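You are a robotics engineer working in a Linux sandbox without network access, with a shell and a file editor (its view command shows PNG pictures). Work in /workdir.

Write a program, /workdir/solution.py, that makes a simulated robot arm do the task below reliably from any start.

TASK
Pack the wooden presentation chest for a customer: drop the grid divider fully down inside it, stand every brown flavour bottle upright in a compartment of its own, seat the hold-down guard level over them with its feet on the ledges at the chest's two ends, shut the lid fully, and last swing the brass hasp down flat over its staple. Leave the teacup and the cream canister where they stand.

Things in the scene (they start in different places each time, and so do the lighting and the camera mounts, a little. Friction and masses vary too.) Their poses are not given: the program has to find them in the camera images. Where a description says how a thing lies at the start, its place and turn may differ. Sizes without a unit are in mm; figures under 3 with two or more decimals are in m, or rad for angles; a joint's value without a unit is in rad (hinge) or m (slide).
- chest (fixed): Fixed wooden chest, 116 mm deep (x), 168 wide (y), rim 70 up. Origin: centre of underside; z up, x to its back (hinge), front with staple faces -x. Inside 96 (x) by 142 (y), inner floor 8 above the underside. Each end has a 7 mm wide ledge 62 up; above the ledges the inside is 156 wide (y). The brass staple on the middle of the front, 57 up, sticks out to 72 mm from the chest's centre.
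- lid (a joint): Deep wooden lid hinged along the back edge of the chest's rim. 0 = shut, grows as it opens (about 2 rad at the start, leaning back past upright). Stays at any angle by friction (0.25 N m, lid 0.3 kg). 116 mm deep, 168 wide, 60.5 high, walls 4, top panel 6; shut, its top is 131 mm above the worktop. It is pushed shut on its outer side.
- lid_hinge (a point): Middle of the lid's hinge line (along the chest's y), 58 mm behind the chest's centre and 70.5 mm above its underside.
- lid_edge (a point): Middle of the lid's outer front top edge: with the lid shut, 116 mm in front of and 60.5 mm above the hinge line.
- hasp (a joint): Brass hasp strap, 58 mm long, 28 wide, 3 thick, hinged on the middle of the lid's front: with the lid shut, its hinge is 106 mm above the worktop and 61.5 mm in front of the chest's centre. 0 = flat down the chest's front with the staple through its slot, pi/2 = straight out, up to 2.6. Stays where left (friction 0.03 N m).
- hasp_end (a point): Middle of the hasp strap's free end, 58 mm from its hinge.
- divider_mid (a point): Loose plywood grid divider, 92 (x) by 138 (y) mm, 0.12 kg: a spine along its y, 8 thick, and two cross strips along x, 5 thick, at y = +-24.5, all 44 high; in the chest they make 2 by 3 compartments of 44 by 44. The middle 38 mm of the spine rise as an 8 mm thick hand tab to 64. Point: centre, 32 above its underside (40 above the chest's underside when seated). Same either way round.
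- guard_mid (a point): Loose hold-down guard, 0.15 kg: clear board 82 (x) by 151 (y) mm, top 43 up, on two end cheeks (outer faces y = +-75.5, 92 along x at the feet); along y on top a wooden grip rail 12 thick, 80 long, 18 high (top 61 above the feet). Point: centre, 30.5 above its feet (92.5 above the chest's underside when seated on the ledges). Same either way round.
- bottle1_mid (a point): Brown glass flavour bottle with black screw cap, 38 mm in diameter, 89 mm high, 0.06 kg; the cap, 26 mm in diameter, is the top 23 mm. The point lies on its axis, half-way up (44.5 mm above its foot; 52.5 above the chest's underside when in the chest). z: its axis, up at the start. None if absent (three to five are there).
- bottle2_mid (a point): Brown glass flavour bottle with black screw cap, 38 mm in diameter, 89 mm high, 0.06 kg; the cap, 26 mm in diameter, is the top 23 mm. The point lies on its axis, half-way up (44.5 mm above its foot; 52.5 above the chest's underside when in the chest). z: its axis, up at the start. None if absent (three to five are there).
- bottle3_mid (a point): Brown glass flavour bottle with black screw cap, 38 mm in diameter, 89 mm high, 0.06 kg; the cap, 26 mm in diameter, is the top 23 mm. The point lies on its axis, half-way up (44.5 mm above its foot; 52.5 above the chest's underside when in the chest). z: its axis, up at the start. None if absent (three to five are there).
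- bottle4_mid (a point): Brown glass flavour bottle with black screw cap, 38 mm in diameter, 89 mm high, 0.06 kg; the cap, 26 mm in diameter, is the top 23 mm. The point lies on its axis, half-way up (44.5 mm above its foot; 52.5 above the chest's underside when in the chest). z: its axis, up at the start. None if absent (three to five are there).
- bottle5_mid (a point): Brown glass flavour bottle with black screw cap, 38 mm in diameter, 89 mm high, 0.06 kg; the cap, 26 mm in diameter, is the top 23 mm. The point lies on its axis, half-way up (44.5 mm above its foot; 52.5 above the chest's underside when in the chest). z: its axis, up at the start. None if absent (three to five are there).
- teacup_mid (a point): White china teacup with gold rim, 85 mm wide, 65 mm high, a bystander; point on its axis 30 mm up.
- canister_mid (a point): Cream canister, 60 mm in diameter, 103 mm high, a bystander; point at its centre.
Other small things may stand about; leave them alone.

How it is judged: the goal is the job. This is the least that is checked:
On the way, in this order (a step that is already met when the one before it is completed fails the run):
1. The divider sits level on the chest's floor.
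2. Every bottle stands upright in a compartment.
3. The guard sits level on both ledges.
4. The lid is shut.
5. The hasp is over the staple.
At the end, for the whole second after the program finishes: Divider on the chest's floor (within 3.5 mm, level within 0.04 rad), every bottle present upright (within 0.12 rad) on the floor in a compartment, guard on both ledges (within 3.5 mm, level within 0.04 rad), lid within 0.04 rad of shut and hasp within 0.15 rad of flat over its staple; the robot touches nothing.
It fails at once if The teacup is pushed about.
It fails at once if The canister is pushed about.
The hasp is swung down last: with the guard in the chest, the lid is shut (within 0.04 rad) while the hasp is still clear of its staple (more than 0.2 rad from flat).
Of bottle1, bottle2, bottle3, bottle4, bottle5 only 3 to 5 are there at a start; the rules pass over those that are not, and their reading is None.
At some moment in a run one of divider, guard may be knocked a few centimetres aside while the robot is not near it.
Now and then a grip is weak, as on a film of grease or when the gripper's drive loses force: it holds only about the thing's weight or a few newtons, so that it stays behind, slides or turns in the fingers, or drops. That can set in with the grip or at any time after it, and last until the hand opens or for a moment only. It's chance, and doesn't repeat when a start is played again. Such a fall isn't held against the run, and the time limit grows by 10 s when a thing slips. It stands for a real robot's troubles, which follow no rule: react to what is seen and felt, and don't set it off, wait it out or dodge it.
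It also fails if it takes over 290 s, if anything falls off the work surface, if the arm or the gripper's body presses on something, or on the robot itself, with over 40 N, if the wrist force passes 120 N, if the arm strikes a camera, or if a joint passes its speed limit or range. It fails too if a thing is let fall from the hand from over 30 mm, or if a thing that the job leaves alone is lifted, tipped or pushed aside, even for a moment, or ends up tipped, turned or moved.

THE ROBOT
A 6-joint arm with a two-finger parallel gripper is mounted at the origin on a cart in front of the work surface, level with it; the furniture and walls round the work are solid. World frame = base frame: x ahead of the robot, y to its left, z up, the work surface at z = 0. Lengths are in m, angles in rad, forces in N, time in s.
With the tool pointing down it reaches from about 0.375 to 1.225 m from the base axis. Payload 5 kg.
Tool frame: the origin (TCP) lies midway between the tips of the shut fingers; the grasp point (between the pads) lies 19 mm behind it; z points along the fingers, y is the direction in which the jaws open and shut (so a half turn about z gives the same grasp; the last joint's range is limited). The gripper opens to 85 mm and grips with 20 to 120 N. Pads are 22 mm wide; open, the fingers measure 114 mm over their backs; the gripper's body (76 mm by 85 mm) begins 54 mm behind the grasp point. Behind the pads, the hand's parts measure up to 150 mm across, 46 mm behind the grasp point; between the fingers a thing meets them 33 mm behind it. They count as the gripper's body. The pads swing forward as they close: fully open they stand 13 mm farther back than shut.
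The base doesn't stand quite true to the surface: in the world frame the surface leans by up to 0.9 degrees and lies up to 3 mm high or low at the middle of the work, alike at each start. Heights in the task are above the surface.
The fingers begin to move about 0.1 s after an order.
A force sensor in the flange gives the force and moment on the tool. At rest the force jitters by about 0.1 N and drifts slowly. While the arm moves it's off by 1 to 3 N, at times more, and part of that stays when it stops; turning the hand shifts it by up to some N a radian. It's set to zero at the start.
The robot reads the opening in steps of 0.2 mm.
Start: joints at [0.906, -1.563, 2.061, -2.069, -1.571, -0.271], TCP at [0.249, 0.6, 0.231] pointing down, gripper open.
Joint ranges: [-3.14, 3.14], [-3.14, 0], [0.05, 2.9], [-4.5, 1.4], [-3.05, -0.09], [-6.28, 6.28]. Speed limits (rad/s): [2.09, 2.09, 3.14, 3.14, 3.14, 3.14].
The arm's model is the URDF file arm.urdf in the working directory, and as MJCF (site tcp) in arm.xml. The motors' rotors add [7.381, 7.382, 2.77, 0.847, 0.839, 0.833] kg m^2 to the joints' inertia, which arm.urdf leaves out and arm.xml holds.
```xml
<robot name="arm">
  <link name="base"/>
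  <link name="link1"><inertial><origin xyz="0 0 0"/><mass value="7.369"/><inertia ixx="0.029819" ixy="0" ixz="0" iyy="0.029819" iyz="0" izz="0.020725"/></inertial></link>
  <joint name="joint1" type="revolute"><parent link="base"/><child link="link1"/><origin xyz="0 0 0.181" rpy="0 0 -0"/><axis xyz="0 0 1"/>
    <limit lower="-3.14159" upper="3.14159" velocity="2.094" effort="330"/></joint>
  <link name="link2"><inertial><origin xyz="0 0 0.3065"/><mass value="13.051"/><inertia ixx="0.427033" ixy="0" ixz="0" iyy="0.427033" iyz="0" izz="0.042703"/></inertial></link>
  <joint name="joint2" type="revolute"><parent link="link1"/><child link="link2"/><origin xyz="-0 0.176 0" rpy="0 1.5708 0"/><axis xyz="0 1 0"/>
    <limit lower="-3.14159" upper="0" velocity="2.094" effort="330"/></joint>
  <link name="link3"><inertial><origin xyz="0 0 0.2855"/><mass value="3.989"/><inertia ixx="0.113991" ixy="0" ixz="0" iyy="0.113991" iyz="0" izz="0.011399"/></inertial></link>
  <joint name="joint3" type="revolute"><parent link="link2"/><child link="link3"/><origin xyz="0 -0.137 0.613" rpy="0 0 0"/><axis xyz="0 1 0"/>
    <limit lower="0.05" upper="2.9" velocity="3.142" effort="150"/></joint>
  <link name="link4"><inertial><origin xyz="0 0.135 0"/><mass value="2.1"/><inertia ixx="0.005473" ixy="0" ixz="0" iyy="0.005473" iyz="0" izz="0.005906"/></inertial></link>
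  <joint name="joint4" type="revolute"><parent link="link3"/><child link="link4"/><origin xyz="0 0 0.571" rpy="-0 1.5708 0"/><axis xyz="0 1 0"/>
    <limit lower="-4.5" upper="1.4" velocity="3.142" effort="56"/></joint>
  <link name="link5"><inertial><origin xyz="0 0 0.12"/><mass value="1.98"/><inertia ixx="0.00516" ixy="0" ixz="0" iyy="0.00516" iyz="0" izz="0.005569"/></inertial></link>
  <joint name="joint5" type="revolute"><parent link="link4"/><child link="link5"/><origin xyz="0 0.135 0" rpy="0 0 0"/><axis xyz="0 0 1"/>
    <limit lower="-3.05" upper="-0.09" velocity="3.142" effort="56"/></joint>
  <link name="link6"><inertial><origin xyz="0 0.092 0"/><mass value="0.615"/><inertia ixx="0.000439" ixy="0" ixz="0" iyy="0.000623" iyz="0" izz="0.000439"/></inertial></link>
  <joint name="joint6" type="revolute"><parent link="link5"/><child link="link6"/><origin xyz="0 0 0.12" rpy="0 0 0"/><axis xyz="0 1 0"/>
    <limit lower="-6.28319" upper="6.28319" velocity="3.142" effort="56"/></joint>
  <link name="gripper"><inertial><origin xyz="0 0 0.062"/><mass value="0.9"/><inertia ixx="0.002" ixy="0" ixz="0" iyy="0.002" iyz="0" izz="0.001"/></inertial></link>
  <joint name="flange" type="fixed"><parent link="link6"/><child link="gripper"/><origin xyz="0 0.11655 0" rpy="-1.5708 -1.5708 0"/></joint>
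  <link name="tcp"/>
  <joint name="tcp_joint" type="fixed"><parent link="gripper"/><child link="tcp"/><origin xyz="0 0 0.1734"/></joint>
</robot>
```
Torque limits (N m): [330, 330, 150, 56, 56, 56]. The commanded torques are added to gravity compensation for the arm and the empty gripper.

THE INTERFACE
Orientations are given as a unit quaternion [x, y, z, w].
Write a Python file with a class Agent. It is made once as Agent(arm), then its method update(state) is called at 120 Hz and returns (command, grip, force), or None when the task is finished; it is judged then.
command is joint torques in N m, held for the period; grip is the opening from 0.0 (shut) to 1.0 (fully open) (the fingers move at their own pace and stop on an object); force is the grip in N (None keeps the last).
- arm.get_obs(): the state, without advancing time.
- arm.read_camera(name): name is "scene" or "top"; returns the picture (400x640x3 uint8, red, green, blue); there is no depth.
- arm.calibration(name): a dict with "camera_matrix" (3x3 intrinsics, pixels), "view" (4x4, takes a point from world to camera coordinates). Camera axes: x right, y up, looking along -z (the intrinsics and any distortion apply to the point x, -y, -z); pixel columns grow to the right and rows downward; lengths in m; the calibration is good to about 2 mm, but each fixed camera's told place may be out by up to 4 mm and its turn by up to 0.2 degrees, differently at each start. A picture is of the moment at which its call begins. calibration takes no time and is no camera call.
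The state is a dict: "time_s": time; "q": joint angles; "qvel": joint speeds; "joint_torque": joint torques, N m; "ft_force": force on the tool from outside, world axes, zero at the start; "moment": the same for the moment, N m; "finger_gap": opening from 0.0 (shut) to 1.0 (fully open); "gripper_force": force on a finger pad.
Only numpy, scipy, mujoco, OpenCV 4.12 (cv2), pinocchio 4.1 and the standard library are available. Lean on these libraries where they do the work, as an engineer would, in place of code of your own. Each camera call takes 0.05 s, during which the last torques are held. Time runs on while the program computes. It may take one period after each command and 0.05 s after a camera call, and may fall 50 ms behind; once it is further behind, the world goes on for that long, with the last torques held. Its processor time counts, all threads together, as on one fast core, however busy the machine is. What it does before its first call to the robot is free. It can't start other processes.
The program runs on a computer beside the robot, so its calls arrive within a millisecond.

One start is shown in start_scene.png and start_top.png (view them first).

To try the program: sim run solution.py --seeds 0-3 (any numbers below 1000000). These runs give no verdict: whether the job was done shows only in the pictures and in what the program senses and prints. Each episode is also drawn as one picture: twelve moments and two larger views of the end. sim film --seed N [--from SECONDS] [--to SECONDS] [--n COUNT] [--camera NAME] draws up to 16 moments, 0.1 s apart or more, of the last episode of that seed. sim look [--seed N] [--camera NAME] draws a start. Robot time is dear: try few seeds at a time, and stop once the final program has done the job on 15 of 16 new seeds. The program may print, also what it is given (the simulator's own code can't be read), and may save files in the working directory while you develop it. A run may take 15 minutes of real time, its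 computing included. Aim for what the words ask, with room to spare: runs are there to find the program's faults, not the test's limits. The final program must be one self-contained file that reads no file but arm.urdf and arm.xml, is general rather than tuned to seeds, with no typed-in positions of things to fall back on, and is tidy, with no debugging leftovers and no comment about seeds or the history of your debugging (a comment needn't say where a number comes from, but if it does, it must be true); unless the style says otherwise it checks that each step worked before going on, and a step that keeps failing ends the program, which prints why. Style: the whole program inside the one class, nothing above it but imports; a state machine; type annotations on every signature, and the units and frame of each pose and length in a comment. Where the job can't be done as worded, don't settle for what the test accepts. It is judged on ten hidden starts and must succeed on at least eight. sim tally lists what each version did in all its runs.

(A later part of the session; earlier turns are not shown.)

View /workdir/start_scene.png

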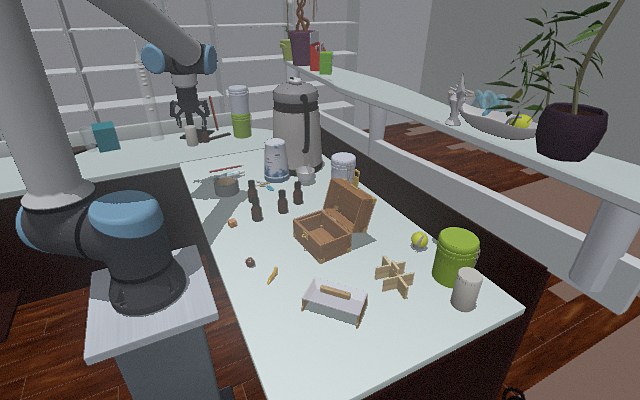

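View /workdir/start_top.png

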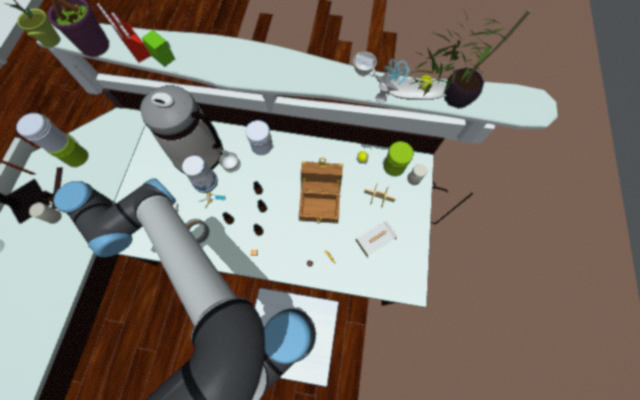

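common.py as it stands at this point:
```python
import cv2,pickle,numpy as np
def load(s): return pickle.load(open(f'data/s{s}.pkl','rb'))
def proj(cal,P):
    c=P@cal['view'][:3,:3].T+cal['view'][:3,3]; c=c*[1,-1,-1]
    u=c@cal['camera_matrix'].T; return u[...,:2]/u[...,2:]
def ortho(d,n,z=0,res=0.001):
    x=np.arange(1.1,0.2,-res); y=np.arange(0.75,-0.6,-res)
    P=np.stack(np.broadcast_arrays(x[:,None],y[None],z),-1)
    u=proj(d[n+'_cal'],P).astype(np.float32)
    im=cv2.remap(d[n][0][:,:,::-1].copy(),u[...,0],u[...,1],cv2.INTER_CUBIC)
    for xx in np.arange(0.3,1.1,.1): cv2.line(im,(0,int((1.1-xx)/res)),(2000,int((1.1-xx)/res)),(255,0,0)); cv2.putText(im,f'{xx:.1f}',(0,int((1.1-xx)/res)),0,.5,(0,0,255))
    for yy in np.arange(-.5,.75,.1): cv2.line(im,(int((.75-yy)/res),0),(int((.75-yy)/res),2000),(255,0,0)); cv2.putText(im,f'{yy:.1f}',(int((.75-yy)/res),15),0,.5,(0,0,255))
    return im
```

```bash
cd /workdir; cat > solution.py <<'E'
from collections import Counter
from collections.abc import Generator, Sequence
from typing import Any

import cv2
import mujoco
import numpy as np
from scipy.interpolate import CubicSpline
from scipy.spatial.transform import Rotation


class Agent:
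    """Packs the presentation chest: divider, bottles, guard, lid, hasp.

    A state machine: each `_state_*` method is a generator that yields once per control period and returns
    the name of the next state. A failed check raises RuntimeError; the machine then backs off and tries
    again, and gives up, saying why, when one state has failed too often.

    Units are m, rad, N and s unless a comment says otherwise. Frames:
      surface  the base frame, tilted and raised so that the worktop is z = 0 (measured by touching the chest)
      chest    origin in the middle of its underside, x to the hinge, z up
      hand     origin at the TCP, y along the jaws' travel, z back along the fingers (up when they point down)
    A pose is (x, y, z, yaw, pitch, roll) in the surface frame, a frame is the same as a 4x4 matrix.
    The chest's pose has the lid's and the hasp's angles in place of pitch and roll. The poses of divider and
    guard refer to the middle of the underside, a bottle's to the middle of its axis.
    """

    Step = Generator[None, None, Any]
    View = dict[str, Any]
    Faces = list[tuple[np.ndarray, int]]  # polygons in pixels, far to near, each with the label of its shade

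    PERIOD = 1 / 120  # s
    BANDWIDTH = 35.0  # rad/s, of the joint servo
    JOINT_SPEED = 0.7 * np.array([2.09, 2.09, 3.14, 3.14, 3.14, 3.14])  # rad/s allowed
    STROKE = 0.085  # m, the gripper's full opening
    PAD = 0.011  # m, half a pad's width (hand x)
    FINGER = 0.0145  # m, a finger's thickness (hand y)
    TRAVEL_HEIGHT = 0.27  # m above the surface, of the TCP: clears the open lid and its hasp
    MAX_FAILURES = 5  # of one state

    # Heights in m, chest frame.
    FLOOR, LEDGE, RIM, LID_TOP = 0.008, 0.062, 0.070, 0.131
    # Middles of the compartments, (x, y) in m, chest frame.
    COMPARTMENTS = ((0.026, -0.0495), (0.026, 0.0495), (0.026, 0.0), (-0.026, -0.0495), (-0.026, 0.0495), (-0.026, 0.0))
    LID_OPEN, LID_TIPPED = 1.87, 1.15  # rad: room to pack the chest; room to see and reach behind it

    # The loose things, in m in their own frames: heights of the underside, the top and the TCP when gripped;
    # the thickness gripped and the jaws' opening on the way in and out.
    THINGS = {
        "divider": {"bottom": 0.0, "top": 0.064, "grip": 0.036, "width": 0.008, "opening": 0.034},
        "guard": {"bottom": 0.0, "top": 0.061, "grip": 0.046, "width": 0.012, "opening": 0.034},
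        "bottle": {"bottom": -0.0445, "top": 0.0445, "grip": 0.0245, "width": 0.026, "opening": 0.044},
    }
    # Shapes: boxes (x0, x1, y0, y1, z0, z1, material) in mm in the part's own frame; the origins of lid and
    # hasp are their hinges. Material 3 is the guard's clear board.
    BOXES = {
        "chest": [(-48, 48, -71, 71, 0, 8, 0), (-58, -48, -84, 84, 0, 70, 0), (48, 58, -84, 84, 0, 70, 0),
                  (-48, 48, -78, -71, 0, 62, 0), (-48, 48, 71, 78, 0, 62, 0),
                  (-48, 48, -84, -78, 0, 70, 0), (-48, 48, 78, 84, 0, 70, 0)],
        "lid": [(-116, 0, -84, 84, 54.5, 60.5, 1), (-116, -112, -84, 84, 0, 54.5, 1), (-4, 0, -84, 84, 0, 54.5, 1),
                (-112, -4, -84, -80, 0, 54.5, 1), (-112, -4, 80, 84, 0, 54.5, 1)],
        "hasp": [(-1.5, 1.5, -14, 14, -36, 0, 2), (-1.5, 1.5, -14, -8, -54, -36, 2),
                 (-1.5, 1.5, 8, 14, -54, -36, 2), (-1.5, 1.5, -14, 14, -58, -54, 2)],
        "divider": [(-4, 4, -69, 69, 0, 44, 0), (-4, 4, -19, 19, 44, 64, 0),
                    (-46, -4, -27, -22, 0, 44, 0), (-46, -4, 22, 27, 0, 44, 0),
                    (4, 46, -27, -22, 0, 44, 0), (4, 46, 22, 27, 0, 44, 0)],
        "guard": [(-6, 6, -40, 40, 43, 61, 0), (-41, 41, -75.5, 75.5, 40, 43, 3),
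                  (-41, 41, -75.5, -71, 12, 40, 1), (-41, 41, 71, 75.5, 12, 40, 1),
                  (-46, 46, -75.5, -71, 0, 12, 1), (-46, 46, 71, 75.5, 0, 12, 1)],
    }
    # A bottle's glass and cap: (radius, height above its foot) in mm.
    BOTTLE_RINGS = (((19, 0), (19, 52), (16.5, 59), (11, 66)), ((13, 66), (13, 89)))
    LABELS = 13  # shades in a drawing: the background, then three face directions for each of four materials
    BLUR = {"top": 1.15, "scene": 0.45}  # pixels, each camera's softness
    AREA = np.array([[0.18, -0.6], [0.9, 0.6]])  # m, surface frame: corners of the area that is searched
    CELL = 0.003  # m, size of a pixel in a plan view of that area

    # ------------------------------------------------------------------ interface and state machine

    def __init__(self, arm: Any) -> None:
        cv2.setNumThreads(1)
        self.model = mujoco.MjModel.from_xml_path("arm.xml")
        self.model.opt.gravity[:] = 0  # the robot compensates for gravity itself
        self.data = mujoco.MjData(self.model)
        self.arm = arm
        self.sensed = arm.get_obs()
        self.force = np.zeros(3)  # N, on the tool, base frame, smoothed

        self.surface = np.eye(4)  # the surface frame in the base frame
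        self.joints = np.array(self.sensed["q"])  # rad, the servo's reference
        self.rates = np.zeros(6)  # rad/s
        self.accelerations = np.zeros(6)  # rad/s^2
        self.hand = self._pose(self._kinematics(self.joints)[0])  # the hand's reference pose
        self.home = self.hand.copy()  # the hand's pose at the start, where the arm hides none of the work
        self.coasting = False
        self.opening = self.STROKE  # m, ordered
        self.squeeze = 40.0  # N, ordered

        self.pixel_shift = {name: np.zeros(2) for name in self.BLUR}  # corrections of the calibrations
        self.pictures: dict[str, np.ndarray] = {}
        self.chest = np.zeros(6)  # pose
        self.held: str | None = None  # the kind of thing in the fingers
        self.held_gap = 0.0  # m, the opening when it was gripped
        self.trail: list[np.ndarray] = []  # the hand's poses since then
        self.waiting: list[np.ndarray] = []  # poses of the bottles to fetch next
        self.vacated: list[np.ndarray] = []  # (x, y) in m, surface frame, where fetched bottles stood
        self.filled: list[int] = []  # indices of the compartments in use
        self.looked_behind = False
        self.machine = self._run()

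    def update(self, state: dict[str, Any]) -> tuple[np.ndarray, float, float] | None:
        self.sensed = state
        self.force += 0.4 * (np.asarray(state["ft_force"]) - self.force)
        try:
            next(self.machine)
        except StopIteration:
            return None
        return self._torques(), self.opening / self.STROKE, self.squeeze

    def _run(self) -> Step:
        # Each state's action, and the state to take up after it has failed.
        states = {
            "survey": (self._state_survey, "survey"),
            "probe": (self._state_probe, "survey"),
            "divider": (self._state_divider, "divider"),
            "review": (self._state_review, "review"),
            "bottle": (self._state_bottle, "review"),
            "relocate": (self._state_relocate, "review"),
            "tip_lid": (self._state_tip_lid, "review"),
            "open_lid": (self._state_open_lid, "review"),
            "guard": (self._state_guard, "guard"),
            "shut_lid": (self._state_shut_lid, "shut_lid"),
            "hasp": (self._state_hasp, "hasp"),
        }
        failures: Counter[str] = Counter()
        state = "survey"
        while state != "done":
            action, retry = states[state]
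            try:
                state = yield from action()
            except RuntimeError as trouble:
                failures[state] += 1
                print(f"{self.sensed['time_s']:.1f} s, {state}: {trouble}")
                yield from self._back_off()
                if failures[state] >= self.MAX_FAILURES:
                    print(f"Giving up: '{state}' failed {failures[state]} times, last because {trouble}.")
                    return
                state = retry
        print(f"Chest packed with {len(self.filled)} bottles and fastened after {self.sensed['time_s']:.1f} s.")

    @staticmethod
    def _require(condition: bool, complaint: str) -> None:
        if not condition:
            raise RuntimeError(complaint)

    # ------------------------------------------------------------------ states

    def _state_survey(self) -> Step:
        """Finds the chest in the pictures."""
        views = yield from self._look()
        guesses = [np.array([0, 0, 0, yaw, self.LID_OPEN, 1.8]) for yaw in np.linspace(-0.6, 0.6, 9)]
        found = self._search("chest", guesses, views)
        self._require(bool(found) and found[0][0] > 0.5, "the chest is not to be seen")
        self.chest, _ = self._fit("chest", found[0][1], range(6), views, 14)
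        return "probe"

    def _state_probe(self) -> Step:
        """Measures the chest and the lean of the worktop by touch, and corrects the cameras to match."""
        self.opening = 0.0
        rim, walls = [], []  # TCP positions at contact, chest frame as seen
        to_chest = np.linalg.inv(self._chest_frame())
        for x, y in ((-0.053, 0.062), (-0.053, -0.062), (0.030, -0.080), (0.030, 0.080)):
            over = self._in_chest(x, y, self.RIM + 0.014)
            yield from self._move(over) if rim else self._travel(over)
            self._require((yield from self._feel(self._in_chest(x, y, self.RIM - 0.012))), "the chest's rim is not there")
            rim.append(self._apply(to_chest, self._tcp()))
            yield from self._move(self._in_chest(x, y, self.RIM + 0.014))
        depth = np.mean(rim, axis=0)[2] - 0.016
        yield from self._move(self._in_chest(0.0, 0.042, self.RIM + 0.014))
        for x, y, dx, dy in ((0, 0.046, 0, 1), (-0.026, 0.042, -1, 0), (-0.026, -0.042, -1, 0), (0, -0.046, 0, -1)):
            yield from self._move(self._in_chest(x, y, depth))
            self._require((yield from self._feel(self._in_chest(x + 0.028 * dx, y + 0.028 * dy, depth))),
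                          "the chest's wall is not there")
            walls.append(self._apply(to_chest, self._tcp()))
            yield from self._move(self._in_chest(x, y, depth))
        yield from self._move(self._in_chest(-0.01, 0.0, self.RIM + 0.03))

        rim, (left, front_left, front_right, right) = np.array(rim), walls
        up = np.r_[-np.linalg.lstsq(np.c_[rim[:, :2], np.ones(4)], rim[:, 2])[0][:2], 1.0]
        up /= np.linalg.norm(up)
        back = np.cross(front_left - front_right, up)
        back /= np.linalg.norm(back)
        axes = np.c_[back, np.cross(up, back), up]
        origin = (back @ front_left + 0.048 - self.PAD, axes[:, 1] @ (left + right) / 2, up @ rim.mean(axis=0) - self.RIM)
        touched = np.eye(4)  # the true chest frame in the one seen
        touched[:3] = np.c_[axes, axes @ origin]
        error = self._pose(touched)
        self._require(np.abs(error[:3]).max() < 0.015 and np.abs(error[3:]).max() < 0.05, "touch and sight disagree")

        old_surface = self.surface
        self.surface = old_surface @ self._chest_frame() @ touched
        self.chest[2:4] = 0.0, self.chest[3] + error[3]
        self.surface = self.surface @ np.linalg.inv(self._chest_frame())
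        self.hand = self._pose(self._kinematics(self.joints)[0])
        yield from self._pause()
        for _ in range(2):
            for name, view in zip(self.pictures, self._views()):
                seen, _ = self._fit("chest", self.chest, (0, 1), [view])
                self.pixel_shift[name] += self._project(view, seen[:3]) - self._project(view, self.chest[:3])
            self.chest, _ = self._fit("chest", self.chest, (4, 5), self._views())
        return "divider"

    def _state_divider(self) -> Step:
        yield from self._pack_fitting("divider", self.FLOOR)
        return "review"

    def _state_review(self) -> Step:
        """Looks for the bottles that are still outside and decides what to do next."""
        views = yield from self._look()
        self.chest, _ = self._fit("chest", self.chest, (4, 5), views)
        bottles = self._find_bottles(views)
        open_chest = np.r_[self.chest[:4], max(self.chest[4], self.LID_OPEN), self.chest[5]]
        easy = [pose for pose in bottles if pose[4] == 0
                and self._best_pose(self._bottle_grasps(pose, (0.0,)), self._chest_points(open_chest), 0.044)[1] > 0.005]
        awkward = [pose for pose in bottles if not any(pose is other for other in easy)]
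        lid_open = self.chest[4] > 1.72
        self.bottles = bottles
        if easy and lid_open:
            self.waiting = sorted(easy, key=self._distance_to_chest)
            return "bottle"
        if awkward and (not lid_open or awkward[0][4] != 0):
            self.waiting = awkward
            return "relocate"
        if not lid_open:
            self.looked_behind = True
            return "open_lid"
        if awkward or (len(self.filled) < 5 and not self.looked_behind):
            return "tip_lid"
        self._require(len(self.filled) >= 3, f"only {len(self.filled)} bottles were found")
        return "guard"

    def _state_bottle(self) -> Step:
        """Stands the next waiting bottle in a free compartment."""
        bottle = self.waiting.pop(0)
        self.bottles = [pose for pose in self.bottles if pose is not bottle]
        free = [index for index in range(6) if index not in self.filled]
        self._require(bool(free), "no compartment is free")
        yield from self._pause()
        grasp, _ = self._best_pose(self._bottle_grasps(bottle, (0.0,)), self._obstacles(), 0.044)
        yield from self._travel(self._along(grasp, 0.04), self.THINGS["bottle"]["opening"])
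        yield from self._grasp("bottle", grasp)
        self.vacated.append(bottle[:2])
        x, y = self.COMPARTMENTS[free[0]]
        if not (yield from self._seat(self._in_chest(x, y, self.FLOOR + 0.069), 0.1, 0.03)):
            yield from self._check_top(x, y, self.FLOOR + 0.089, "the bottle")
        self.filled.append(free[0])
        if self.waiting:
            return "bottle"
        return "review" if len(self.filled) >= 5 or self.looked_behind else "tip_lid"

    def _state_relocate(self) -> Step:
        self._require(False, "todo")
        yield

    def _state_tip_lid(self) -> Step:
        """Tips the lid forward: it can hide a bottle from both cameras and keep the hand from it."""
        yield from self._push_lid(self.LID_TIPPED)
        yield from self._move(self.hand + (0.01, 0, 0.03, 0, 0, 0))
        return "review"

    def _state_open_lid(self) -> Step:
        """Pushes the tipped lid back by the lower edge of its front."""
        path = []
        for angle in np.linspace(self.chest[4] - 0.15, self.LID_OPEN, 8):
            edge = self._apply(self._lid_hinge(angle), (-0.116, 0, 0))  # m, chest frame
            path.append(self._in_chest(edge[0] - self.FINGER, -0.062, edge[2] - 0.014, np.pi / 2))
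        yield from self._travel(self._along(path[0], 0.03), 0.0)
        yield from self._move(path[0], 0.08, 6.0)
        yield from self._sweep(path, 1.6, 14.0)
        yield from self._move(path[-2])
        self.chest[4] = self.LID_OPEN
        return "review"

    def _state_guard(self) -> Step:
        yield from self._pack_fitting("guard", self.LEDGE)
        return "shut_lid"

    def _state_shut_lid(self) -> Step:
        yield from self._push_lid(0.1)
        self._require((yield from self._feel(self.hand - (0, 0, 0.025, 0, 0, 0), 0.015, 10.0)), "the lid was missed")
        proud = self._tcp()[2] - self.LID_TOP
        yield from self._move(self.hand + (0, 0, 0.05, 0, 0, 0))
        self._require(abs(proud) < 0.002, f"the lid stays {1000 * proud:.1f} mm from shut")
        self.chest[4] = 0.0
        return "hasp"

    def _state_hasp(self) -> Step:
        """Swings the hasp down with the shut fingertips, from beyond its widest angle, and presses it flat."""
        path = []
        for angle in np.linspace(2.75, 0.2, 18):
            lean = np.interp(angle, (0.3, 1.3), (0.17, 0.0))  # keeps the knuckles off the lid's front
            reach = 0.0015 + self.PAD * abs(np.cos(angle - lean))  # m, from the strap's middle plane to the TCP
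            tip = self._apply(self._lid_hinge(0.0) @ self._hasp_hinge(angle), (-reach, 0, -0.032))  # m, chest frame
            path.append(self._in_chest(*tip, 0.0, -lean))
        yield from self._travel(self._along(path[0], 0.04), 0.0)
        yield from self._move(path[0], 0.08, 6.0)
        yield from self._sweep(path, 3.5, 12.0)
        back = self._chest_frame()[:3, 0]
        self._require((yield from self._feel(self.hand + np.r_[0.014 * back, 0, 0, 0], 0.01, 7.0)), "the hasp was missed")
        proud = -0.063 - self.PAD - (self._tcp() - self.chest[:3]) @ back
        yield from self._move(self.hand - np.r_[0.012 * back, 0, 0, 0])
        yield from self._move(self.hand + (-0.005, 0, 0.1, 0, 0, 0))
        self._require(abs(proud) < 0.0025, f"the hasp stays {1000 * proud:.1f} mm from flat")
        return "done"

    # ------------------------------------------------------------------ handling

    def _pack_fitting(self, kind: str, level: float) -> Step:
        """Fetches the divider or the guard and seats it on `level` (m, chest frame)."""
        thing = self.THINGS[kind]
        views = yield from self._look()
        pose = self._find_fitting(kind, views)
        before, _ = self._fit(kind, pose, (0, 1, 3), self._hide(views[1:], "chest", self.chest))
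        grasp = self._pose(self._frame(pose) @ self._frame((0, 0, thing["grip"], np.pi / 2, 0, 0)))
        yield from self._travel(self._along(grasp, 0.06), thing["opening"])
        views = yield from self._look(from_home=False)
        now, quality = self._fit(kind, before, (0, 1, 3), self._hide(views[1:], "chest", self.chest))
        self._require(quality[0] > 0.6 and np.abs((now - before) * (1, 1, 1, 0.05, 0, 0)).max() < 0.003,
                      f"the {kind} has moved")
        yield from self._grasp(kind, grasp)
        yield from self._seat(self._in_chest(0, 0, level + thing["grip"], np.pi / 2), 0.125, 0.004 if level > 0.05 else 0.04)
        yield from self._check_top(0, 0, level + thing["top"], f"the {kind}")

    def _grasp(self, kind: str, grasp: np.ndarray, width: float | None = None) -> Step:
        """Moves in to the hand pose `grasp` and closes on a thing `width` (m) thick."""
        yield from self._move(grasp, 0.05, 6.0)
        self.squeeze = 60.0
        yield from self._set_jaws(0.0)
        self.held_gap = self._gap()
        self._require(abs(self.held_gap - (width or self.THINGS[kind]["width"])) < 0.003,
                      f"the fingers closed to {1000 * self.held_gap:.1f} mm, not on the {kind}")
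        self.held, self.trail = kind, [self.hand.copy()]

    def _carry(self, pose: np.ndarray, speed: float = 0.14) -> Step:
        """Moves the hand with its load, and checks that the load is still there."""
        yield from self._move(pose, speed)
        self.trail.append(self.hand.copy())
        self._require(self._holding(), f"the {self.held} slipped from the fingers")

    def _holding(self) -> bool:
        return self.held is not None and self._gap() > self.held_gap - 0.004

    def _seat(self, goal: np.ndarray, clearance: float, slack: float) -> Step:
        """Carries the held thing into the chest and lets go of it.

        `goal` is the hand's pose with the thing seated. The thing travels `clearance` (m) above the surface.
        If it lands more than `slack` (m) too high it has caught an edge, and places nearby are tried.
        Returns whether it landed at just the expected height.
        """
        thing = self.THINGS[self.held]
        hang = thing["grip"] - thing["bottom"]  # m, from the TCP down to the underside
        height = max(clearance, 0.12 if self.filled else 0.0) + hang
        x, y, _ = self._apply(np.linalg.inv(self._chest_frame()), self.hand[:3])
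        yield from self._carry(np.r_[self.hand[:2], height, self.hand[3:]])
        if x > 0.02:  # pass in front of the lid
            yield from self._carry(np.r_[self._in_chest(0.0, y, height)[:3], self.hand[3:]])
        yield from self._carry(np.r_[goal[:2], height, goal[3:]])
        yield from self._carry(np.r_[goal[:2], self.RIM + 0.006 + hang, goal[3:]])

        lowest = np.r_[goal[:2], np.inf, goal[3:]]
        for dx, dy in ((0, 0), (2.5, 0), (-2.5, 0), (5, 0), (-5, 0), (0, 2), (0, -2), (3, 2), (-3, 2), (3, -2), (-3, -2)):
            target = self._pose(self._frame(goal) @ self._frame((dx / 1000, dy / 1000, -0.004, 0, 0, 0)))
            yield from self._move(np.r_[target[:2], self.hand[2], target[3:]])
            landed = yield from self._feel(target)
            self._require(self._holding(), f"the {self.held} slipped from the fingers")
            proud = self._tcp()[2] - goal[2]
            if proud < slack:
                break
            yield from self._move(self.hand + (0, 0, 0.003, 0, 0, 0))
        else:
            self._require(False, f"the {self.held} does not go in")
        yield from self._release(0.009)
        yield from self._move(np.r_[self.hand[:2], goal[2] + thing["top"] - thing["grip"] + 0.01, self.hand[3:]])
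        return landed and abs(proud) < 0.0025

    def _release(self, room: float) -> Step:
        """Opens the jaws by `room` (m)."""
        self.held = None
        yield from self._set_jaws(self.held_gap + room)

    def _check_top(self, x: float, y: float, top: float, name: str) -> Step:
        """Touches a packed thing from above: its top must be at (x, y, top) (m, chest frame)."""
        yield from self._set_jaws(0.0)
        over = np.r_[self._in_chest(x, y, top + 0.01)[:3], self.hand[3:]]
        yield from self._move(over)
        touched = yield from self._feel(over - (0, 0, 0.016, 0, 0, 0))
        proud = self._tcp()[2] - top
        yield from self._move(over)
        self._require(touched, f"{name} is not in its place")
        self._require(abs(proud) < 0.002, f"{name} stands {1000 * proud:.1f} mm too high")

    def _push_lid(self, final_angle: float) -> Step:
        """Pushes the lid by its outer side, near its edge and clear of the hasp, to `final_angle`."""
        path = []
        start = self.chest[4] + 0.15
        for angle in np.linspace(start, final_angle, 16):
            edge, panel = self._apply(self._lid_hinge(angle), ((-0.116, 0, 0.0605), (-0.098, 0, 0.0605)))  # m, chest frame
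            path.append(self._in_chest(max(edge[0], panel[0]) + self.FINGER, -0.062, panel[2], np.pi / 2))
        yield from self._travel(self._along(path[0], 0.05), 0.0)
        yield from self._move(path[0], 0.08, 6.0)
        self.chest[4] = start
        yield from self._sweep(path, 0.8 + 1.6 * (start - final_angle), 16.0)
        self.chest[4] = final_angle

    def _back_off(self) -> Step:
        """After a failure: takes a thing that is still held back to where it was, and lifts the hand clear."""
        try:
            if self._holding():
                for pose in self.trail[:0:-1]:
                    yield from self._move(pose, 0.14)
                yield from self._move(self.trail[0] + (0, 0, 0.025, 0, 0, 0), 0.14)
                yield from self._feel(self.trail[0] - (0, 0, 0.004, 0, 0, 0))
        except RuntimeError as trouble:
            print(f"While taking the {self.held} back: {trouble}")
        if self._gap() > 0.003 and self.opening == 0:
            self.held_gap = self._gap()
            yield from self._release(0.012)
        self.held = None
        yield from self._move(self._along(self.hand, 0.05), 0.08, np.inf)

    # ------------------------------------------------------------------ planning

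    def _distance_to_chest(self, pose: np.ndarray) -> float:
        return float(np.linalg.norm(pose[:2] - self.chest[:2]))

    def _bottle_grasps(self, bottle: np.ndarray, leans: Sequence[float]) -> list[np.ndarray]:
        """Hand poses round the cap of an upright bottle, those that need the least turning for the chest first."""
        turns = sorted(np.linspace(-np.pi, np.pi, 24, endpoint=False), key=abs)
        cap = bottle[:3] + (0, 0, self.THINGS["bottle"]["grip"] + 0.01)
        return [self._along(np.r_[cap, self.chest[3] + turn, lean, 0], -0.01)
                for lean in leans for turn in turns if lean or abs(turn) < 1.6]

    def _part_points(self, part: str, frame: np.ndarray) -> np.ndarray:
        """Points that fill a part, in m, surface frame."""
        grids = [np.meshgrid(*(np.linspace(box[i], box[i + 1], int((box[i + 1] - box[i]) / 10) + 2) for i in (0, 2, 4)))
                 for box in self.BOXES[part]]
        return self._apply(frame, np.vstack([np.reshape(grid, (3, -1)).T for grid in grids]) / 1000)

    def _chest_points(self, chest: np.ndarray) -> np.ndarray:
        return np.vstack([self._part_points(part, frame) for part, frame in self._chest_parts(chest)])

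    def _obstacles(self) -> np.ndarray:
        """Points on the chest and on the other bottles, in m, surface frame."""
        return np.vstack([self._chest_points(self.chest)]
                         + [self._apply(self._frame(pose), np.vstack(self._bottle_points())) for pose in self.bottles])

    def _best_pose(self, candidates: list[np.ndarray], points: np.ndarray, opening: float) -> tuple[np.ndarray, float]:
        """The first hand pose with ample room among obstacle `points`, or else the roomiest; and its room (m)."""
        # The hand and its way in as prisms with rounded corners: half sizes x and y, radius, start z (m, hand frame).
        prisms = np.array([(self.PAD, opening / 2 + self.FINGER, 0, 0), (0.02, opening / 2 + 0.032, 0, 0.038),
                           (0.014, 0.07, 0, 0.06), (0.018, 0.023, 0.02, 0.073), (0, 0, 0.05, 0.173)])
        best, most = candidates[0], -np.inf
        for pose in candidates:
            local = self._apply(np.linalg.inv(self._frame(pose)), points)[:, None]
            aside = np.linalg.norm(np.maximum(np.abs(local[..., :2]) - prisms[:, :2], 0), axis=-1) - prisms[:, 2]
            room = np.maximum(aside, prisms[:, 3] - local[..., 2]).min()
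            if room > most:
                best, most = pose, room
            if most > 0.014:
                break
        return best, most

    # ------------------------------------------------------------------ motion

    def _torques(self) -> np.ndarray:
        """Computed-torque servo on the joint reference."""
        if self.coasting:
            return np.zeros(6)
        error = self.joints - self.rates * self.PERIOD - self.sensed["q"]
        rate_error = self.rates - self.accelerations * self.PERIOD / 2 - self.sensed["qvel"]
        self.data.qpos[:], self.data.qvel[:] = self.sensed["q"], self.rates
        self.data.qacc[:] = self.accelerations + self.BANDWIDTH * (self.BANDWIDTH * error + 1.7 * rate_error)
        mujoco.mj_inverse(self.model, self.data)
        return self.data.qfrc_inverse + self.data.qfrc_constraint

    def _kinematics(self, joints: np.ndarray) -> tuple[np.ndarray, np.ndarray]:
        """The hand's frame, and its Jacobian in the base frame."""
        self.data.qpos[:] = joints
        mujoco.mj_kinematics(self.model, self.data)
        mujoco.mj_comPos(self.model, self.data)
        jacobian, frame = np.zeros((6, 6)), np.eye(4)
        mujoco.mj_jacSite(self.model, self.data, jacobian[:3], jacobian[3:], 0)
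        frame[:3] = np.c_[self.data.site_xmat[0].reshape(3, 3) * (1, -1, -1), self.data.site_xpos[0]]
        return np.linalg.solve(self.surface, frame), jacobian

    def _solve(self, pose: np.ndarray, joints: np.ndarray) -> np.ndarray | None:
        """Joint angles near `joints` for a hand pose, or None if it is out of range."""
        goal = self._frame(pose)
        for _ in range(30):
            frame, jacobian = self._kinematics(joints)
            error = np.array([goal[:3, 3] - frame[:3, 3], cv2.Rodrigues(goal[:3, :3] @ frame[:3, :3].T)[0][:, 0]])
            step = np.linalg.solve(jacobian, (error @ self.surface[:3, :3].T).ravel())
            joints = joints + step * min(1.0, 0.4 / (np.abs(step).max() + 1e-9))
            if np.abs(step).max() < 1e-4:
                low, high = self.model.jnt_range.T
                return joints if np.all((joints > low + 0.03) & (joints < high - 0.03)) else None
        return None

    def _tcp(self) -> np.ndarray:
        """Where the TCP is, in m, surface frame."""
        return self._kinematics(self.sensed["q"])[0][:3, 3]

    def _gap(self) -> float:
        return self.sensed["finger_gap"] * self.STROKE

    def _wait(self, duration: float) -> Step:
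        for _ in range(round(duration / self.PERIOD)):
            yield

    def _set_jaws(self, opening: float) -> Step:
        """Orders an opening (m) and waits until the fingers have stopped."""
        self.opening = opening
        yield from self._wait(0.15)
        for _ in range(20):
            before = self._gap()
            yield from self._wait(0.08)
            if abs(self._gap() - before) < 0.0003:
                break

    def _pause(self) -> Step:
        """Lets the arm come to rest and leaves it to its gravity compensation, so that the program may think."""
        yield from self._wait(0.15)
        self.coasting = True
        yield

    def _stop(self) -> None:
        """Holds the arm where it is."""
        self.joints, self.rates, self.accelerations = np.array(self.sensed["q"]), np.zeros(6), np.zeros(6)
        self.hand = self._nearest(self._pose(self._kinematics(self.joints)[0]), self.hand)

    def _resume(self) -> Step:
        if self.coasting:
            yield
            self.coasting = False
            self._stop()

    def _follow(self, path: Sequence[np.ndarray], duration: float, limit: float, steady: bool = False) -> Step:
        """Moves the hand through evenly spaced poses; stops and returns True if the force changes by `limit` (N)."""
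        curve = CubicSpline(np.linspace(0, 1, len(path)), path)
        knots = np.linspace(0, 1, max(len(path), 2 + int(np.abs((path[-1] - path[0]) * (20, 20, 20, 4, 4, 4)).max())))
        joints = [self.joints]
        for pose in curve(knots[1:]):
            joints.append(self._solve(pose, joints[-1]))
            self._require(joints[-1] is not None, "a place is out of reach")
        duration = max(duration, 1.9 * (np.abs(np.diff(joints, axis=0)) / self.JOINT_SPEED).max() / knots[1])
        time = np.linspace(0, duration, int(duration / self.PERIOD) + 2)[1:]
        speed = np.minimum(np.minimum(time, duration - time) / 0.1, 1) if steady else (time * (duration - time)) ** 2
        bias = self.force.copy()
        for pose in curve(np.cumsum(speed) / speed.sum()):
            if np.linalg.norm(self.force - bias) > limit:
                self._stop()
                return True
            if limit >= 20:  # on fast moves the sensor's zero wanders
                bias += 0.03 * (self.force - bias)
            joints = self._solve(pose, self.joints)
            if joints is None:
                self._stop()
                raise RuntimeError("a place is out of reach")
            rates = (joints - self.joints) / self.PERIOD
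            self.hand, self.joints, self.rates, self.accelerations = pose, joints, rates, (rates - self.rates) / self.PERIOD
            yield
        self.rates, self.accelerations = np.zeros(6), np.zeros(6)
        return False

    def _sweep(self, path: Sequence[np.ndarray], duration: float, limit: float) -> Step:
        """Follows a path that starts at the hand's pose and should meet less than `limit` (N)."""
        poses = [self.hand]
        for pose in path[1:]:
            poses.append(self._nearest(pose, poses[-1]))
        self._require(not (yield from self._follow(poses, duration, limit)), "the hand met resistance")

    def _move(self, pose: np.ndarray, speed: float = 0.25, limit: float = 20.0) -> Step:
        """Moves the hand straight to a pose at a mean `speed` (m/s)."""
        yield from self._resume()
        change = self._nearest(pose, self.hand) - self.hand
        distance, turn = np.linalg.norm(change[:3]), np.linalg.norm(change[3:])
        if distance + turn > 1e-4:
            duration = max(distance / speed, 2 * np.sqrt(distance), np.sqrt(turn), 0.15)
            yield from self._sweep([self.hand, pose], duration, limit)

    def _feel(self, pose: np.ndarray, speed: float = 0.022, limit: float = 4.0) -> Step:
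        """Creeps towards a pose; returns whether the hand stopped on something."""
        yield from self._resume()
        yield from self._wait(0.08)
        duration = np.linalg.norm(pose[:3] - self.hand[:3]) / speed + 0.1
        return (yield from self._follow([self.hand, self._nearest(pose, self.hand)], duration, limit, steady=True))

    def _travel(self, pose: np.ndarray, opening: float | None = None) -> Step:
        """Takes the empty hand up, round the base and down to a pose, setting the jaws' `opening` (m) on the way."""
        yield from self._move(np.r_[self.hand[:2], self.TRAVEL_HEIGHT, self.hand[3:]], 0.3)
        if opening is not None:
            self.opening = opening
        start, end = self.hand, self._nearest(pose, self.hand)
        path = np.linspace(start, np.r_[end[:2], start[2], end[3:]], 12)
        bearing = np.linspace(np.arctan2(start[1], start[0]), np.arctan2(end[1], end[0]), 12)
        radius = np.linspace(np.hypot(*start[:2]), np.hypot(*end[:2]), 12)
        path[:, 0], path[:, 1] = radius * np.cos(bearing), radius * np.sin(bearing)
        yield from self._sweep(path, 0.4 + 1.6 * np.sqrt(np.linalg.norm(end[:2] - start[:2])), 20.0)
        yield from self._move(pose)

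    # ------------------------------------------------------------------ geometry

    @staticmethod
    def _frame(pose: Sequence[float]) -> np.ndarray:
        frame = np.eye(4)
        frame[:3, :3], frame[:3, 3] = Rotation.from_euler("ZYX", pose[3:]).as_matrix(), pose[:3]
        return frame

    @staticmethod
    def _pose(frame: np.ndarray) -> np.ndarray:
        return np.r_[frame[:3, 3], Rotation.from_matrix(frame[:3, :3]).as_euler("ZYX")]

    @staticmethod
    def _apply(matrix: np.ndarray, points: Sequence[Any]) -> np.ndarray:
        return np.asarray(points) @ matrix[:3, :3].T + matrix[:3, 3]

    @staticmethod
    def _nearest(pose: np.ndarray, other: np.ndarray) -> np.ndarray:
        """The same grasp as hand pose `pose`, given half turns to bring its yaw nearest to that of `other`."""
        halves = round((other[3] - pose[3]) / np.pi)
        return np.r_[pose[:3], pose[3] + halves * np.pi, pose[4:] * (-1.0) ** halves]

    def _along(self, pose: np.ndarray, distance: float) -> np.ndarray:
        """A hand pose drawn back along the fingers by `distance` (m)."""
        return pose + np.r_[distance * self._frame(pose)[:3, 2], 0, 0, 0]

    def _chest_frame(self) -> np.ndarray:
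        return self._frame((*self.chest[:4], 0, 0))

    def _in_chest(self, x: float, y: float, z: float, yaw: float = 0.0, pitch: float = 0.0) -> np.ndarray:
        """The pose of a place (m) and turn given in the chest frame."""
        return np.r_[self._apply(self._chest_frame(), (x, y, z)), self.chest[3] + yaw, pitch, 0]

    def _lid_hinge(self, angle: float) -> np.ndarray:
        """The lid's frame in the chest frame."""
        return self._frame((0.058, 0, 0.0705, 0, angle, 0))

    def _hasp_hinge(self, angle: float) -> np.ndarray:
        """The hasp's frame in the lid's frame."""
        return self._frame((-0.1195, 0, 0.0355, 0, angle, 0))

    def _chest_parts(self, chest: np.ndarray) -> list[tuple[str, np.ndarray]]:
        """The chest's parts and their frames, far to near for a camera in front."""
        body = self._frame((*chest[:4], 0, 0))
        lid = body @ self._lid_hinge(chest[4])
        moving = [("lid", lid), ("hasp", lid @ self._hasp_hinge(chest[5]))]
        return moving + [("chest", body)] if chest[4] > np.pi / 2 else [("chest", body)] + moving

    def _bottle_points(self) -> list[np.ndarray]:
        """Points on the glass and on the cap, in m, bottle's frame."""
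        angles = np.linspace(0, 2 * np.pi, 20, endpoint=False)
        return [np.vstack([np.c_[r * np.cos(angles), r * np.sin(angles), np.full(20, z - 44.5)] for r, z in rings]) / 1000
                for rings in self.BOTTLE_RINGS]

    # ------------------------------------------------------------------ vision: pictures

    def _look(self, from_home: bool = True) -> Step:
        """Takes pictures and returns the views, top camera first."""
        if from_home and np.linalg.norm(self.hand[:2] - self.home[:2]) > 0.02:
            yield from self._travel(np.r_[self.home[:2], self.TRAVEL_HEIGHT, self.hand[3], 0, 0])
        yield from self._resume()
        yield from self._pause()
        self.pictures = {name: self.arm.read_camera(name) for name in self.BLUR}
        return self._views()

    def _views(self) -> list[View]:
        """The latest pictures as maps of what matters, each with its projection from the surface frame to pixels."""
        views = []
        for name, picture in self.pictures.items():
            calibration = self.arm.calibration(name)
            intrinsics = np.array(calibration["camera_matrix"])
            intrinsics[:2, 2] += self.pixel_shift[name]
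            to_camera = calibration["view"] @ self.surface
            view = {"matrix": intrinsics @ np.diag([1.0, -1.0, -1.0]) @ to_camera[:3],
                    "eye": np.linalg.inv(to_camera)[:3, 3], "blur": self.BLUR[name]}
            samples = self._plan(view, picture, 0.0)[::4, ::4].reshape(-1, 3)
            level = samples.min(axis=1)
            white = np.median(samples[level >= np.percentile(level, 65)], axis=0)  # the lit worktop
            red, green, blue = cv2.split((picture / white).astype(np.float32))
            views.append(view | {
                "light": green,
                "warm": red - blue,  # grey shadows leave this unchanged
                "wood": np.clip((red - blue - 0.03) / 0.1, 0, 1) * np.clip((red - green) / 0.03, 0, 1),
                "dark": np.clip((0.7 - green) / 0.5, 0, 1) * np.clip((red - green + 0.06) / 0.03, 0, 1),
                "free": np.ones_like(green),  # 0 where a known thing is in the way
            })
        return views

    def _project(self, view: View, points: np.ndarray) -> np.ndarray:
        pixels = self._apply(view["matrix"], points)
        return pixels[..., :2] / pixels[..., 2:]

    def _plan_matrix(self, view: View, height: float) -> np.ndarray:
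        """The homography from the plan view at `height` (m above the surface) to the picture."""
        return view["matrix"] @ [[self.CELL, 0, self.AREA[0, 0]], [0, self.CELL, self.AREA[0, 1]], [0, 0, height], [0, 0, 1]]

    def _plan(self, view: View, image: np.ndarray, height: float) -> np.ndarray:
        size = np.round((self.AREA[1] - self.AREA[0]) / self.CELL).astype(int)
        return cv2.warpPerspective(image, self._plan_matrix(view, height), size, flags=cv2.INTER_LINEAR | cv2.WARP_INVERSE_MAP)

    @staticmethod
    def _crop(image: np.ndarray, corner: np.ndarray, size: np.ndarray) -> np.ndarray:
        return cv2.warpAffine(image, np.c_[np.eye(2), -corner], size, flags=cv2.INTER_NEAREST)

    # ------------------------------------------------------------------ vision: drawing the models

    def _far_to_near(self, boxes: list[tuple], eye: np.ndarray) -> list[tuple]:
        """Sorts boxes for painting by splitting them along planes that cut none; `eye` is in mm in their frame."""
        for axis in range(3):
            for cut in {box[2 * axis + 1] for box in boxes}:
                low = [box for box in boxes if box[2 * axis + 1] <= cut]
                high = [box for box in boxes if box[2 * axis] >= cut]
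                if high and len(low) + len(high) == len(boxes):
                    far, near = (low, high) if eye[axis] > cut else (high, low)
                    return self._far_to_near(far, eye) + self._far_to_near(near, eye)
        return boxes

    def _box_faces(self, part: str, frame: np.ndarray, view: View) -> Faces:
        eye = 1000 * (view["eye"] - frame[:3, 3]) @ frame[:3, :3]
        quads, labels = [], []
        for box in self._far_to_near(self.BOXES[part], eye):
            for axis, side in np.ndindex(3, 2):
                if (eye[axis] - box[2 * axis + side]) * (side - 0.5) > 0:
                    corners = ((side, 0, 0), (side, 0, 1), (side, 1, 1), (side, 1, 0))
                    quads.append([[box[2 * k + corner[k - axis]] for k in range(3)] for corner in corners])
                    labels.append(1 + 3 * box[6] + axis)
        return list(zip(self._project(view, self._apply(frame, np.array(quads) / 1000)), labels))

    def _faces(self, kind: str, pose: np.ndarray, view: View) -> Faces:
        if kind == "bottle":
            outlines = [self._project(view, self._apply(self._frame(pose), points)) for points in self._bottle_points()]
            return [(cv2.convexHull(pixels.astype(np.float32))[:, 0], 1) for pixels in outlines]
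        parts = self._chest_parts(pose) if kind == "chest" else [(kind, self._frame(pose))]
        return [face for part, frame in parts for face in self._box_faces(part, frame, view)]

    @staticmethod
    def _bounds(faces: Faces) -> tuple[np.ndarray, np.ndarray]:
        """Corner and size, in pixels, of a window round some faces."""
        points = np.vstack([polygon for polygon, _ in faces])
        corner = np.floor(points.min(axis=0)).astype(int) - 6
        return corner, np.ceil(points.max(axis=0)).astype(int) + 6 - corner

    @staticmethod
    def _paint(faces: Faces, shades: np.ndarray, corner: np.ndarray, size: Sequence[int], fine: int = 1) -> np.ndarray:
        """Paints faces in a window of the picture, with `fine` dots to a pixel."""
        canvas = np.zeros((size[1] * fine, size[0] * fine), np.float32)
        for polygon, label in faces:
            points = np.round(((polygon - corner + 0.5) * fine - 0.5) * 16).astype(np.int32)
            cv2.fillConvexPoly(canvas, points, float(shades[label]), cv2.LINE_8, 4)
        return canvas

    def _render(self, faces: Faces, shades: np.ndarray, corner: np.ndarray, size: np.ndarray, view: View) -> np.ndarray:
        """Paints faces as the camera would show them."""
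        sharp = cv2.resize(self._paint(faces, shades, corner, size, 4), size, interpolation=cv2.INTER_AREA)
        return cv2.GaussianBlur(sharp, (0, 0), view["blur"])

    def _hide(self, views: list[View], kind: str, pose: np.ndarray) -> list[View]:
        """The views with a known thing masked out."""
        covers = [self._paint(self._faces(kind, pose, view), np.ones(self.LABELS), np.zeros(2), view["free"].shape[::-1])
                  for view in views]
        return [view | {"free": view["free"] * (1 - cv2.dilate(cover, np.ones((3, 3))))} for view, cover in zip(views, covers)]

    # ------------------------------------------------------------------ vision: finding and fitting

    def _search(self, kind: str, guesses: list[np.ndarray], views: list[View]) -> list[tuple[float, np.ndarray]]:
        """Slides a thing's outline, in each guessed attitude, over the area; returns (score, pose), best first."""
        height = 0.05  # m above the surface, of the plan views
        shades = np.r_[0, np.ones(9), np.zeros(3)]  # the clear board counts as background
        plans = [(view | {"matrix": np.linalg.solve(self._plan_matrix(view, height), view["matrix"])},
                  self._plan(view, view["dark" if kind == "bottle" else "wood"] * view["free"], height)) for view in views]
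        extent = (self.AREA[1] - self.AREA[0]) / self.CELL
        tiles = np.ceil(extent / 80).astype(int)  # the outline changes with perspective: one drawing for each tile
        span = np.ceil(extent / tiles / 2).astype(int)
        peaks = []
        for tile in np.ndindex(*tiles):
            centre = (2 * np.array(tile) + 1) * span
            scores = np.zeros((len(guesses), *(2 * span[::-1] + 1)), np.float32)
            for guess, score in zip(guesses, scores):
                for flat, image in plans:
                    faces = self._faces(kind, np.r_[self.AREA[0] + centre * self.CELL, guess[2:]], flat)
                    corner, size = self._bounds(faces)
                    inside = self._paint(faces, shades, corner, size)
                    ring = cv2.dilate(inside, np.ones((9, 9))) - cv2.dilate(inside, np.ones((3, 3)))
                    window = self._crop(image, corner - span, size + 2 * span)
                    score += cv2.matchTemplate(window, inside / inside.sum() - ring / ring.sum(), cv2.TM_CCORR) / len(plans)
            best = scores.max(axis=0)
            for row, column in np.argwhere((best >= cv2.dilate(best, np.ones((9, 9)))) & (best > 0.2)):
                place = self.AREA[0] + (centre - span + (column, row)) * self.CELL
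                peaks.append(np.r_[best[row, column], place, guesses[scores[:, row, column].argmax()][2:]])
        found = []
        for peak in sorted(peaks, key=tuple, reverse=True):
            if all(np.linalg.norm(peak[1:3] - pose[:2]) > 0.03 for _, pose in found):
                found.append((peak[0], peak[1:]))
        return found

    def _linearise(self, kind: str, pose: np.ndarray, free: list[int], view: View) -> tuple[np.ndarray, np.ndarray, float]:
        """Compares a drawing of a thing with a picture.

        The faces' shades are fitted and the background is carried in from round the outline. Returns the
        weighted Jacobian and residual for the `free` entries of the pose, and the share of the contrast explained.
        """
        feature, plain, noise = ("light", 1.0, 0.06) if kind == "bottle" else ("warm", 0.0, 0.03)
        faces = self._faces(kind, pose, view)
        window = self._bounds(faces)
        labels = sorted({label for _, label in faces})
        layers = np.dstack([self._render(faces, np.eye(self.LABELS)[label], *window, view) for label in labels])
        cover = layers.sum(axis=-1)
        image, seen = self._crop(view[feature], *window), self._crop(view["free"], *window)
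        spread = cv2.dilate(cover, np.ones((3, 3)))
        outside, near = (spread < 0.25) * seen, (spread > 0.1) & (seen > 0.5)
        if (cover * seen).sum() < 0.2 * cover.sum():
            return np.zeros((0, len(free))), np.zeros(0), np.nan
        ground = (cv2.GaussianBlur(image * outside, (0, 0), 1.3) + 1e-4 * plain) / (cv2.GaussianBlur(outside, (0, 0), 1.3) + 1e-4)
        basis, target = layers[near], (image - (1 - cover) * ground)[near]
        shades = np.zeros(self.LABELS)
        shades[labels] = np.linalg.solve(basis.T @ basis + 0.1 * np.eye(len(labels)), basis.T @ target + 0.02)
        columns = []
        for step in np.diag((0.001, 0.001, 0.001, 0.02, 0.02, 0.03))[free]:
            ahead, behind = (self._render(moved, shades, *window, view)
                             - ground * self._render(moved, np.ones(self.LABELS), *window, view)
                             for moved in (self._faces(kind, pose + step, view), self._faces(kind, pose - step, view)))
            columns.append((ahead - behind)[near] / (2 * step.sum()))
        residual = target - basis @ shades[labels]
        weight = 1 / np.hypot(noise, residual / 2)
        jacobian, basis = np.transpose(columns) * weight[:, None], basis * weight[:, None]
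        jacobian -= basis @ np.linalg.lstsq(basis, jacobian)[0]
        return jacobian, residual * weight, 1 - np.sum(residual ** 2) / np.sum((image - ground)[near] ** 2)

    def _fit(self, kind: str, pose: np.ndarray, free: Sequence[int], views: list[View],
             rounds: int = 8) -> tuple[np.ndarray, np.ndarray]:
        """Refines the `free` entries of a pose; returns it and its quality in each view (NaN where it is hidden)."""
        pose, free = pose.copy(), list(free)
        stride = np.array([0.004, 0.004, 0.004, 0.08, 0.08, 0.2])[free]
        for _ in range(rounds):
            jacobians, residuals, quality = zip(*(self._linearise(kind, pose, free, view) for view in views))
            jacobian, residual = np.vstack(jacobians), np.concatenate(residuals)
            step = np.linalg.solve(jacobian.T @ jacobian + np.diag(4 / stride ** 2), jacobian.T @ residual)
            pose[free] += np.clip(step, -stride, stride)
            if np.all(np.abs(step) < 0.03 * stride):
                break
        return pose, np.array(quality)

    def _find_fitting(self, kind: str, views: list[View]) -> np.ndarray:
        """The pose of the divider or the guard."""
        views = self._hide(views, "chest", self.chest)
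        found = self._search(kind, [np.array([0, 0, 0, yaw, 0, 0]) for yaw in np.arange(16) * np.pi / 16], views)
        self._require(bool(found) and found[0][0] > 0.42, f"the {kind} is not to be seen")
        pose, quality = self._fit(kind, found[0][1], (0, 1, 3), views)
        self._require(np.nanmin(quality) > 0.7, f"the {kind} does not stand on the worktop")
        return pose

    def _bottle_contrast(self, pose: np.ndarray, view: View) -> tuple[float, float]:
        """How light a supposed bottle is, and how much lighter most of its surroundings are (the worktop is 1)."""
        faces = self._faces("bottle", pose, view)
        window = self._bounds(faces)
        cover = self._render(faces, np.ones(self.LABELS), *window, view)
        image, seen = self._crop(view["light"], *window), self._crop(view["free"], *window) > 0.5
        core, ring = seen & (cover > 0.85), seen & (cover < 0.06) & (cv2.dilate(cover, np.ones((3, 3))) > 0.06)
        if core.sum() < 10 or ring.sum() < 10:
            return np.nan, np.nan
        level = np.percentile(image[core], 80)
        return level, np.percentile(image[ring], 20) - level

    def _find_bottles(self, views: list[View]) -> list[np.ndarray]:
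        """The poses of the bottles outside the chest."""
        views = self._hide(views, "chest", self.chest)
        bottles = []
        for score, guess in self._search("bottle", [np.array([0, 0, 0.0445, 0, 0, 0])], views[:1])[:20]:
            pose, _ = self._fit("bottle", guess, (0, 1), views[:1], 4)
            (level, contrast), (side_level, _) = (self._bottle_contrast(pose, view) for view in views)
            self.dbg.append((score, pose[0], pose[1], level, contrast, side_level))
            if level < 0.55 and contrast > 0.12 and not side_level > 0.55:
                bottles.append(pose)
        refined = []
        for pose in bottles:
            clear = views
            for other in bottles:
                clear = clear if other is pose else self._hide(clear, "bottle", other)
            refined.append(self._fit("bottle", pose, (0, 1), clear)[0])
        return refined
    dbg = []
E
cat > tv.py <<'E'
from common import *; from solution import Agent; import time,sys
np.set_printoptions(precision=3,suppress=True,linewidth=200)
class Fake:
    def __init__(s,d): s.d=d
    def get_obs(s): return s.d['obs']
    def calibration(s,n): return s.d[n+'_cal']
    def read_camera(s,n): return s.d[n][0]
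def run(g):
    try:
        while 1: next(g)
    except StopIteration as e: return e.value
import glob
ALL=sorted(int(f[6:-4]) for f in glob.glob('data/s*.pkl'))
if __name__=='__main__':
  for s in eval(sys.argv[1]):
    A=Agent(Fake(load(s))); t=time.process_time(); run(A._state_survey()); t1=time.process_time()
    for _ in range(2):
      for name,view in zip(A.pictures,A._views()):
        seen,_=A._fit("chest",A.chest,(0,1),[view]); A.pixel_shift[name]+=A._project(view,seen[:3])-A._project(view,A.chest[:3])
    v=A._views(); A.dbg=[]; t2=time.process_time(); b=A._find_bottles(v); t3=time.process_time()
    for k in ['divider','guard']:
        try: A._find_fitting(k,v)
        except RuntimeError as e: print(e)
    D=np.array(A.dbg); ok=(D[:,3]<.55)&(D[:,4]>.12)&~(D[:,5]>.55)
    print(s,len(b),'t %.1f %.1f %.1f'%(t1-t,t3-t2,time.process_time()-t3),'minscore %.2f maxlevel %.2f mincontr %.2f maxside %.2f'%(D[ok,0].min(),D[ok,3].max(),D[ok,4].min(),np.nanmax(D[ok,5])),'rej',D[~ok][np.nanargmax(D[~ok,4])], [x[:2] for x in b if not(.27<x[0]<.72 and .08<x[1]<.42)])
E
OMP_NUM_THREADS=1 python3 tv.py ALL
```

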